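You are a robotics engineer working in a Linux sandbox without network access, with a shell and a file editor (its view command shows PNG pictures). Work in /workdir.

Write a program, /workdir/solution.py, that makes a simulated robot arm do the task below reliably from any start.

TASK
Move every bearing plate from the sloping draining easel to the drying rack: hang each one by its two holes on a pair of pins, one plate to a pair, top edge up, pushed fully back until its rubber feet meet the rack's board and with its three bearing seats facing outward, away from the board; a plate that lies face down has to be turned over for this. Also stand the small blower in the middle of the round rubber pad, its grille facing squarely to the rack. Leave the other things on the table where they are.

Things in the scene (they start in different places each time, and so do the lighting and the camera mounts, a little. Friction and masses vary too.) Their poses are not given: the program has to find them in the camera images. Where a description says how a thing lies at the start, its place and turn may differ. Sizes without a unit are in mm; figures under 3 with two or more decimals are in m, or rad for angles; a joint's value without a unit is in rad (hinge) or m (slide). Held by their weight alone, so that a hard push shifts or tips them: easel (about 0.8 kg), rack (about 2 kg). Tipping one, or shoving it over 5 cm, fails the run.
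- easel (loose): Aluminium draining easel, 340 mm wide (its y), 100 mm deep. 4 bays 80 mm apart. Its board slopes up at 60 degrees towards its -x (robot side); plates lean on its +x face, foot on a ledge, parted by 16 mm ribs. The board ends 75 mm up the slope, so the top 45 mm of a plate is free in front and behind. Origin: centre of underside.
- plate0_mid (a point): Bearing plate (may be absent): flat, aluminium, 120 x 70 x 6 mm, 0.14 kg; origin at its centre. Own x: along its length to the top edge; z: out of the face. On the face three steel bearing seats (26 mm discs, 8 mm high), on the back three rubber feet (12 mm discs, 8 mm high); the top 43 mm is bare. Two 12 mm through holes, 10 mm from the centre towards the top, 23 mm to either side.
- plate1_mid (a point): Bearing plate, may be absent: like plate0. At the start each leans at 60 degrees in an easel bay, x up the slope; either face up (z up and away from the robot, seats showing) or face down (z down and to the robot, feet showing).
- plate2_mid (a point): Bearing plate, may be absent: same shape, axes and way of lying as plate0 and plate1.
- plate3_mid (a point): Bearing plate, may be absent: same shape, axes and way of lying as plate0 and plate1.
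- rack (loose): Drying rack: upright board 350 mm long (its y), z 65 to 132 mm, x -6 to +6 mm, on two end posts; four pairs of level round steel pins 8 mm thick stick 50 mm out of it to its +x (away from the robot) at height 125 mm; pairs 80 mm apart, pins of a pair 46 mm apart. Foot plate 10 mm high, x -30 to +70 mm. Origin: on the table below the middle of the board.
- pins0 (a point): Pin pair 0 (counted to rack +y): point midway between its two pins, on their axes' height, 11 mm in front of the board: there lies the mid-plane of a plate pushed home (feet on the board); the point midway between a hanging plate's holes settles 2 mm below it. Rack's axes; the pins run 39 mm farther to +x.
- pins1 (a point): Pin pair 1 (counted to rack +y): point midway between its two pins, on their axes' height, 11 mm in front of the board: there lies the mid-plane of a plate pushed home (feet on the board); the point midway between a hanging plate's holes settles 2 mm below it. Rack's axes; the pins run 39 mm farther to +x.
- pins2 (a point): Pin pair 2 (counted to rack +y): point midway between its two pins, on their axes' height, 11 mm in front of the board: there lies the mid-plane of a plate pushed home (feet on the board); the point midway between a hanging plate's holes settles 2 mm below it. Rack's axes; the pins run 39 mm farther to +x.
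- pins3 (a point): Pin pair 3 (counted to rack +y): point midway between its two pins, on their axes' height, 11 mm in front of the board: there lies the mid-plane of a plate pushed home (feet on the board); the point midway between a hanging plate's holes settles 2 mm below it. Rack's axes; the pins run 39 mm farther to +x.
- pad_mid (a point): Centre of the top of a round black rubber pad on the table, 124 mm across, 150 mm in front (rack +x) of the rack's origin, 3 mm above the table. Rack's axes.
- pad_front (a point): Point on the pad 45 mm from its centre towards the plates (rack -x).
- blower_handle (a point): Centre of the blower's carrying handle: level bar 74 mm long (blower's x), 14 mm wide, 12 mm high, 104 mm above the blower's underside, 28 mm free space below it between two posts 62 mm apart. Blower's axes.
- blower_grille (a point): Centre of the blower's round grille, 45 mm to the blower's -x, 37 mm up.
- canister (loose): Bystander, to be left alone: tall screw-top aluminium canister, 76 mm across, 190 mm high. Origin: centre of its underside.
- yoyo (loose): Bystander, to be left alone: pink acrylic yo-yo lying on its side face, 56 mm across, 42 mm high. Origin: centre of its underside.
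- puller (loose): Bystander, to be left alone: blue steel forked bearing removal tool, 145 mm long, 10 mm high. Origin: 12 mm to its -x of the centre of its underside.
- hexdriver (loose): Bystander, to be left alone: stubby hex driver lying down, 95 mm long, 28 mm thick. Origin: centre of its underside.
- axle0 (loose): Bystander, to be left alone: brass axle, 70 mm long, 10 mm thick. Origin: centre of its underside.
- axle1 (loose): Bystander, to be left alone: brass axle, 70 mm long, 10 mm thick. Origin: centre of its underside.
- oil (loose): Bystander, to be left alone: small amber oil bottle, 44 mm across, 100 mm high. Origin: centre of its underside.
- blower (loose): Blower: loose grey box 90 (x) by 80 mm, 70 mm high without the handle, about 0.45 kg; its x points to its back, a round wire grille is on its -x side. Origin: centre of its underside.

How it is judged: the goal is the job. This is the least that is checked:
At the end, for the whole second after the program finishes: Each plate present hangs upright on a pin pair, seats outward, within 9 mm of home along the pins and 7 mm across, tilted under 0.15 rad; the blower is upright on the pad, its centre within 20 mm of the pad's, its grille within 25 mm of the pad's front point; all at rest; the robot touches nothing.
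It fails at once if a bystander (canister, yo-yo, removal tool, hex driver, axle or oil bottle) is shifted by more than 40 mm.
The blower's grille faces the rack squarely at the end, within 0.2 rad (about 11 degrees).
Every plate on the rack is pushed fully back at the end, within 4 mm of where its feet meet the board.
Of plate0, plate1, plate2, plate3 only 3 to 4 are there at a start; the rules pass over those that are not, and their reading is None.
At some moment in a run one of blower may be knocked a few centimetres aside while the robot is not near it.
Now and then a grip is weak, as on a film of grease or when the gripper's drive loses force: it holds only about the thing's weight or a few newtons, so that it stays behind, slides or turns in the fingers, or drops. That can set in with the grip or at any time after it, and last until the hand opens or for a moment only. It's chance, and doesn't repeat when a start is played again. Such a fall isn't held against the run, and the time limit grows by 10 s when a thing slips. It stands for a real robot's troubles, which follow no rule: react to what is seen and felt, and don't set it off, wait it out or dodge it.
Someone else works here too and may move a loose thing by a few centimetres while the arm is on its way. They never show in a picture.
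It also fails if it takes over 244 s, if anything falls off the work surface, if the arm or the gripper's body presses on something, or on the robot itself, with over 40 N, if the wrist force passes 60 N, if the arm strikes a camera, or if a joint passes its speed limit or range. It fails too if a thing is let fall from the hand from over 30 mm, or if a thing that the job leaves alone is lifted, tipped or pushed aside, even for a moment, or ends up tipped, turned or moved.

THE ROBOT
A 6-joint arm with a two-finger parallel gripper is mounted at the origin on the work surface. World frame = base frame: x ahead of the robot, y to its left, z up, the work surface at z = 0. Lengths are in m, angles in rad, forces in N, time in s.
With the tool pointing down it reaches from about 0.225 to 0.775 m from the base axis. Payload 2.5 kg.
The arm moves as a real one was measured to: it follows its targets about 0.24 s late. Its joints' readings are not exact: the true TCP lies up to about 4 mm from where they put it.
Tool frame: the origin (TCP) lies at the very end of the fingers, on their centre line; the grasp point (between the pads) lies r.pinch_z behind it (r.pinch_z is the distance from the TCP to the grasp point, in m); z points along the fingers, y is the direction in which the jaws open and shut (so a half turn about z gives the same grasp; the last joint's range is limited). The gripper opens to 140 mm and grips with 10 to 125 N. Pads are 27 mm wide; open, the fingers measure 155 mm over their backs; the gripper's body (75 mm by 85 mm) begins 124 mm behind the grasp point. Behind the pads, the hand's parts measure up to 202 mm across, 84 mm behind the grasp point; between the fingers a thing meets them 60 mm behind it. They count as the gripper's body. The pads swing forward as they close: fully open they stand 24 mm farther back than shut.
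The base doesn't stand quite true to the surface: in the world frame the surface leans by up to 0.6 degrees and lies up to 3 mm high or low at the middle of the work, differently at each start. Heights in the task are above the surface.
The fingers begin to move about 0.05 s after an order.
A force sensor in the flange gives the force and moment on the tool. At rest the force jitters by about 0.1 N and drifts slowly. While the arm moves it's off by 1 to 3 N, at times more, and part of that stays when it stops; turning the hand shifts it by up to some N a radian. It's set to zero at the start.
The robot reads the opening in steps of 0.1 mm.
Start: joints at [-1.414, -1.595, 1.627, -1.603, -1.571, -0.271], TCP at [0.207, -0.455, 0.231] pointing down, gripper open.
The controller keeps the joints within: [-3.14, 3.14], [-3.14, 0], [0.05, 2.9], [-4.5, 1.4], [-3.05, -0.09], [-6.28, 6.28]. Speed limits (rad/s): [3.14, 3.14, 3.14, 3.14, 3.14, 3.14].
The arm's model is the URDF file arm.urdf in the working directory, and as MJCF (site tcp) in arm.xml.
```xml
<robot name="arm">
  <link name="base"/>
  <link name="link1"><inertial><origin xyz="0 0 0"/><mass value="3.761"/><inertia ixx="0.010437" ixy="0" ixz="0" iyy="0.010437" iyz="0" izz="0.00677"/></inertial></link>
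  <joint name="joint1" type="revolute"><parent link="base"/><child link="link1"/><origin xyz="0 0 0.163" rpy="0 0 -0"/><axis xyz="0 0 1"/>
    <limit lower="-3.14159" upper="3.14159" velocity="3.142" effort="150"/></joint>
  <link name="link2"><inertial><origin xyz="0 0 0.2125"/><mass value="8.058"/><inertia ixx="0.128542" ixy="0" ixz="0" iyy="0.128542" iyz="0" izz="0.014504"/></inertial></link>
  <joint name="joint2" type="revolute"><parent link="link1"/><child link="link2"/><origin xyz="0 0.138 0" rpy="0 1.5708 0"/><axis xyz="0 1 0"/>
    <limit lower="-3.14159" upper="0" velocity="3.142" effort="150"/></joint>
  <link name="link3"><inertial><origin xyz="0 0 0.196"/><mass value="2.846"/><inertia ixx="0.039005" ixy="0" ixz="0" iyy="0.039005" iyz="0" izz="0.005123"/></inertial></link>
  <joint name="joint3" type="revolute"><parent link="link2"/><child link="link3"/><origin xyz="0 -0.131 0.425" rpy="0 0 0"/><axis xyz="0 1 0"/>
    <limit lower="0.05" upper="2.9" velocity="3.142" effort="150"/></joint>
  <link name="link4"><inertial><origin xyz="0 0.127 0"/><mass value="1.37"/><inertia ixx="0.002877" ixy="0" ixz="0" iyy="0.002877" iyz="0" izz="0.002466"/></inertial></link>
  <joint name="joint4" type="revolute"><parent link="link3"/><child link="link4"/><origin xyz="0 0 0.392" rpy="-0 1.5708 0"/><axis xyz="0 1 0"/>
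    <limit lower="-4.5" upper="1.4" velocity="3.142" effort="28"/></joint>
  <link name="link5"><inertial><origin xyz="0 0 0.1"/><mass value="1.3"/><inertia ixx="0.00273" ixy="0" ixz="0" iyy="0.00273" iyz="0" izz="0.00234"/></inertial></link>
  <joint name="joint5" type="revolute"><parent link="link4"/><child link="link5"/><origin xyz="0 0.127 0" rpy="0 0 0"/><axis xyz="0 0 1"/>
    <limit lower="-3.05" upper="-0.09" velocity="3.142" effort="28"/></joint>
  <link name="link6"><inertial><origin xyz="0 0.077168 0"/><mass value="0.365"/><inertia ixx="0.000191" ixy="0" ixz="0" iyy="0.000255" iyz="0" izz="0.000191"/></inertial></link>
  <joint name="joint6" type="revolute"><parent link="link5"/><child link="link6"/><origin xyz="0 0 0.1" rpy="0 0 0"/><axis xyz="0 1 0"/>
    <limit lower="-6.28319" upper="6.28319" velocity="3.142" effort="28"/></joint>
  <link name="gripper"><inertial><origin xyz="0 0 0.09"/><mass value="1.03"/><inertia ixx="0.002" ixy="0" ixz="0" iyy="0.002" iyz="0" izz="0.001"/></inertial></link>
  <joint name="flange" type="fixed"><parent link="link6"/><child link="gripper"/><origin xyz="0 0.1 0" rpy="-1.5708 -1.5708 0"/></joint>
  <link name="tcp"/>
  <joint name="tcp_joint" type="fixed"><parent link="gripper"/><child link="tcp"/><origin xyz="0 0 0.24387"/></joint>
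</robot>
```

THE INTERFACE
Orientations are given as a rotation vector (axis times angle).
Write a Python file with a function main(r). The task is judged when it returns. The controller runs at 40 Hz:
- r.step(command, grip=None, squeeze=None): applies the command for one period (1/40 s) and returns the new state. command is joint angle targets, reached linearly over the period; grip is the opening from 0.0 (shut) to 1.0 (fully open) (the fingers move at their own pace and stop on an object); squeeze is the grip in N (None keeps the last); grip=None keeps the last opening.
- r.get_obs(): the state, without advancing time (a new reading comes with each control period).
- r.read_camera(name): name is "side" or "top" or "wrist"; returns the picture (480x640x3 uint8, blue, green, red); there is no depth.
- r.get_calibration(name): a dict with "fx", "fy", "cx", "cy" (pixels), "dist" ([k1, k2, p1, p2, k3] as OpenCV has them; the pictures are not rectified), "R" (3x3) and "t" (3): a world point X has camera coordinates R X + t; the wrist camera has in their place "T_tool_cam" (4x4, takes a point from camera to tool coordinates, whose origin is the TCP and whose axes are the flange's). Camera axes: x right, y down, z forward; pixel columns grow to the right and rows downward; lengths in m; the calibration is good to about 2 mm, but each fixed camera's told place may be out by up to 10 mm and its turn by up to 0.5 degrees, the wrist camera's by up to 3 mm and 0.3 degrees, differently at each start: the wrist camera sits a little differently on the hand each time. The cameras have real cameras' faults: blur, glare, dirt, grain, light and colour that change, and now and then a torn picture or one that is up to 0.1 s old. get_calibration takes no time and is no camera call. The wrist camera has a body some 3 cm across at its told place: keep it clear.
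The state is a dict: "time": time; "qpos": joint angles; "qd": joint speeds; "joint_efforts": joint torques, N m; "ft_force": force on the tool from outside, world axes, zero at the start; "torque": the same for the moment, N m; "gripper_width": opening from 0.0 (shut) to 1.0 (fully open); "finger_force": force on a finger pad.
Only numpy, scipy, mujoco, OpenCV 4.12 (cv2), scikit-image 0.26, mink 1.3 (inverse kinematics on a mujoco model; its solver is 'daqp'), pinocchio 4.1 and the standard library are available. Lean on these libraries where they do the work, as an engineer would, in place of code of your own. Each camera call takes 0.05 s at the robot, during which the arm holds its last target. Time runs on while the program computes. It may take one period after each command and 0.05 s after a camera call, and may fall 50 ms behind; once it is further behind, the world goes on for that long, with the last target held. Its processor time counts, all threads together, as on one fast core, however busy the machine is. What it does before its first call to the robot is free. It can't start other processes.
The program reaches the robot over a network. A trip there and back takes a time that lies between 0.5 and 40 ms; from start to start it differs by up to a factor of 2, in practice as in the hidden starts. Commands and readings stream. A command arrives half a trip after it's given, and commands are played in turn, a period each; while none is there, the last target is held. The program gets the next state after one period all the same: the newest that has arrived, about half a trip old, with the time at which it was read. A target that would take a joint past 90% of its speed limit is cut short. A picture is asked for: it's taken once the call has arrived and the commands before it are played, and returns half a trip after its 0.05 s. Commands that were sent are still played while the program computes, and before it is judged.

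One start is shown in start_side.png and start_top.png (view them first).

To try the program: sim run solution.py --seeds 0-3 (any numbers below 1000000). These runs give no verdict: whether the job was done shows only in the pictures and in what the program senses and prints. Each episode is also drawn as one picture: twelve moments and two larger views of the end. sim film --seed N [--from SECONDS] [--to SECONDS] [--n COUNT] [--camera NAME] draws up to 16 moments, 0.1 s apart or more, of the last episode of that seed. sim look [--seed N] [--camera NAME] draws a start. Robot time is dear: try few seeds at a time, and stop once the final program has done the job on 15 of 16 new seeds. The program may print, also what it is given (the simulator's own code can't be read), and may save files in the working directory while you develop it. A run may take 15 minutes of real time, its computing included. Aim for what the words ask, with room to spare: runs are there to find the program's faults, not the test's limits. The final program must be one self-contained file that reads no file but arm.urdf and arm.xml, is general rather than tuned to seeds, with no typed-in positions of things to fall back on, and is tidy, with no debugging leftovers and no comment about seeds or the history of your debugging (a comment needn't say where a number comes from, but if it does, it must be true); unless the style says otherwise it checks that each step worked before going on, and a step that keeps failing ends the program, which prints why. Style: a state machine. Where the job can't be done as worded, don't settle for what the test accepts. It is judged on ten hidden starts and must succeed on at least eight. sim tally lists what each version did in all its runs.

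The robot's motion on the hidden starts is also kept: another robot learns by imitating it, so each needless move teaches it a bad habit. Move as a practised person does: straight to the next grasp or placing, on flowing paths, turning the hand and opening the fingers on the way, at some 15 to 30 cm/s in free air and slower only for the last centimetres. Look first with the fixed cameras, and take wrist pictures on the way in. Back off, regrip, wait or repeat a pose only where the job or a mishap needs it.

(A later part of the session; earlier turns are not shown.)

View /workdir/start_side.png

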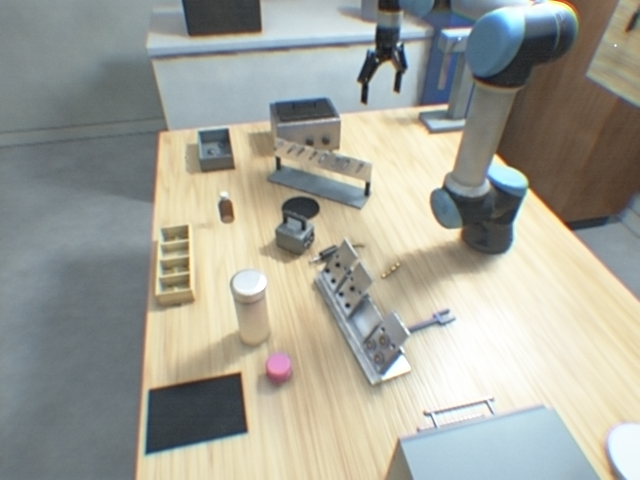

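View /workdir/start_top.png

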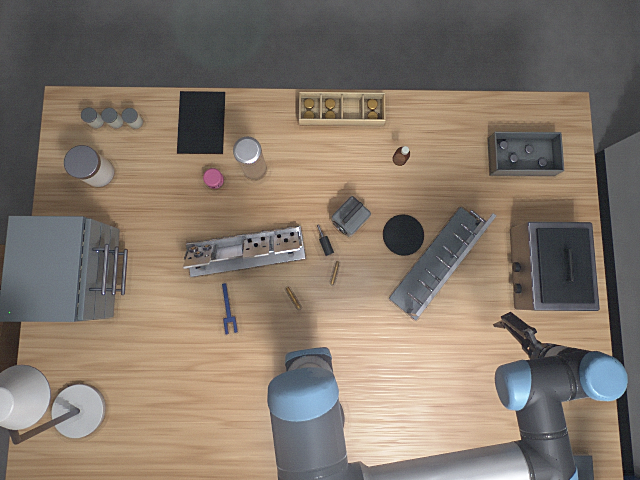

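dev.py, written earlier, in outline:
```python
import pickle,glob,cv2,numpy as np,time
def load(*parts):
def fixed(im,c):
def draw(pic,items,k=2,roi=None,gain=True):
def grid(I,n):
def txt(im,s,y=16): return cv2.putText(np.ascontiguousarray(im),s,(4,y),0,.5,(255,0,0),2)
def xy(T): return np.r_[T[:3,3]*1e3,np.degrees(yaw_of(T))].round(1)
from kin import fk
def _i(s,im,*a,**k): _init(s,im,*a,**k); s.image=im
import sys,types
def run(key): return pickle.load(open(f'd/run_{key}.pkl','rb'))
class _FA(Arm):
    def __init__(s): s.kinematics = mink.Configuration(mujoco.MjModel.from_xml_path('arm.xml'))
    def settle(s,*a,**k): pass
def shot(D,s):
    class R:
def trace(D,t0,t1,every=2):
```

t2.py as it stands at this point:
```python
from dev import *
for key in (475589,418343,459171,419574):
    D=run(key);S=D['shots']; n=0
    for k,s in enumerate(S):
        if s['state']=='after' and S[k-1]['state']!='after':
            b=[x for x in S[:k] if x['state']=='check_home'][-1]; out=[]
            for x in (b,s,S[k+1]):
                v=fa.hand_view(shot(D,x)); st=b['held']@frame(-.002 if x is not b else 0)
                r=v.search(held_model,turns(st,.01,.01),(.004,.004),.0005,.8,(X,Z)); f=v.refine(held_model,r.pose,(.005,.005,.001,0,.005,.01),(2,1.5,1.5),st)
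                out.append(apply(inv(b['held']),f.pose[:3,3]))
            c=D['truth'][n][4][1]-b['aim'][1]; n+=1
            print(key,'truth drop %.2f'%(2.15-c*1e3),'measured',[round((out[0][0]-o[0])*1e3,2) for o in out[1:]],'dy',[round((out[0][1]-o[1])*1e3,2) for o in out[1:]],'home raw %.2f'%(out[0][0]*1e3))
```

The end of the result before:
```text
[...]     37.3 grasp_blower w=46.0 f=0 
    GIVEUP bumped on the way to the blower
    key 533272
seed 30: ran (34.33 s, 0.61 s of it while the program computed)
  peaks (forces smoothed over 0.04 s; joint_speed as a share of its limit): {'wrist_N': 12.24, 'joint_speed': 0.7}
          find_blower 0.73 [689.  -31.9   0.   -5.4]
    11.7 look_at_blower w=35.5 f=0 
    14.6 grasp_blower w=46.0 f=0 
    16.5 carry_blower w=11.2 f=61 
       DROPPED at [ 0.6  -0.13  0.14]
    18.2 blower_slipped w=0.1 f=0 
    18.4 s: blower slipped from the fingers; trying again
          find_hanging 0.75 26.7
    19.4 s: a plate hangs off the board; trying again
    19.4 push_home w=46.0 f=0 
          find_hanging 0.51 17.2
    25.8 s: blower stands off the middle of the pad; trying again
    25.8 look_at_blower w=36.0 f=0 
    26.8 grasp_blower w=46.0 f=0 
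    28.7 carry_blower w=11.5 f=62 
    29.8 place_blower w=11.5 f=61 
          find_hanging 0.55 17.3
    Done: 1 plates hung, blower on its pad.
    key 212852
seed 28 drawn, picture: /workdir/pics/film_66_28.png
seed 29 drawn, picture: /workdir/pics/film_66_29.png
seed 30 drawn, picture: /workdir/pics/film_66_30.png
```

```bash
cd /workdir; cat > t2.py <<'E'
from dev import *
I=[]
for key,sts in ((533272,('look_at_blower','find_blower')),(785082,('inspect',))):
    D=run(key);S=D['shots']
    for k,s in enumerate(S):
        if s['state'] in sts and s['obs']['time']>16 and (key!=533272 or s['obs']['time']<28):
            p=shot(D,s); it=[(blower_model,S[k+1]['blower'])]
            if s['state']=='inspect':
                R=S[k+1]['rack']; h=find_hanging(p,R,3); it=[(top_edge_model,h.pose)]
            I.append(txt(draw(p,it,1),'%s %.1f'%(s['state'],s['obs']['time'])))
cv2.imwrite('v.png',grid(I,3)); trace(run(533272),24.6,25.8,4)
E
python3 t2.py
```

View /workdir/v.png

```text
24.61 grasp_blower [601.2   2.2 140.4] [ -1.4   0.8 -29.1] [-0.2 -7.9  0.5] [0.02 0.09 0.12] 46.0 0.0
24.71 grasp_blower [600.6   2.6 126.5] [ -0.7   0.2 -16.6] [-0.8 -8.4 -0.9] [ 0.08 -0.05  0.12] 46.0 0.0
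24.81 grasp_blower [600.3   2.9 117.9] [ -0.3  -0.1 -11.4] [-0.7 -8.9 -0.6] [ 0.08 -0.07  0.11] 46.0 0.0
24.91 grasp_blower [600.1   2.9 112.6] [ -0.1  -0.1 -10.7] [-0.6 -8.8  0.5] [ 0.08 -0.03  0.13] 46.0 0.0
25.01 grasp_blower [600.    2.8 108.2] [ -0.1  -0.  -10.8] [-1.1 -7.9 -0. ] [ 0.07 -0.01  0.12] 46.0 0.0
25.11 grasp_blower [600.    2.8 103.8] [ -0.1   0.  -10.9] [-1.4 -8.5  0.3] [ 0.06 -0.01  0.12] 46.0 0.0
25.21 grasp_blower [600.    2.8  99.3] [ -0.    0.  -10.7] [-1.  -8.3  0.1] [ 0.08 -0.01  0.13] 46.0 0.0
25.31 grasp_blower [600.    2.8  94.8] [-0.   0.  -8.4] [-1.  -8.2  0.6] [ 0.07 -0.01  0.12] 46.0 0.0
25.41 grasp_blower [600.    2.8  91. ] [-0.   0.  -3.9] [-0.9 -8.1 -0.1] [ 0.06 -0.01  0.11] 46.0 0.0
25.51 grasp_blower [600.    2.7  89. ] [-0.1  0.1  0.2] [-4.3 -8.3 11.2] [0.16 1.36 0.13] 46.0 4.7
25.61 grasp_blower [600.1   2.7  89. ] [-0.2  0.1 10.3] [-4.7 -7.9 10.9] [0.22 1.4  0.14] 46.0 4.3
25.71 grasp_blower [599.8   2.8  91. ] [ 0.2 -0.1 22.2] [-1.4 -8.2 -1.2] [0.07 0.01 0.12] 46.0 0.0
```

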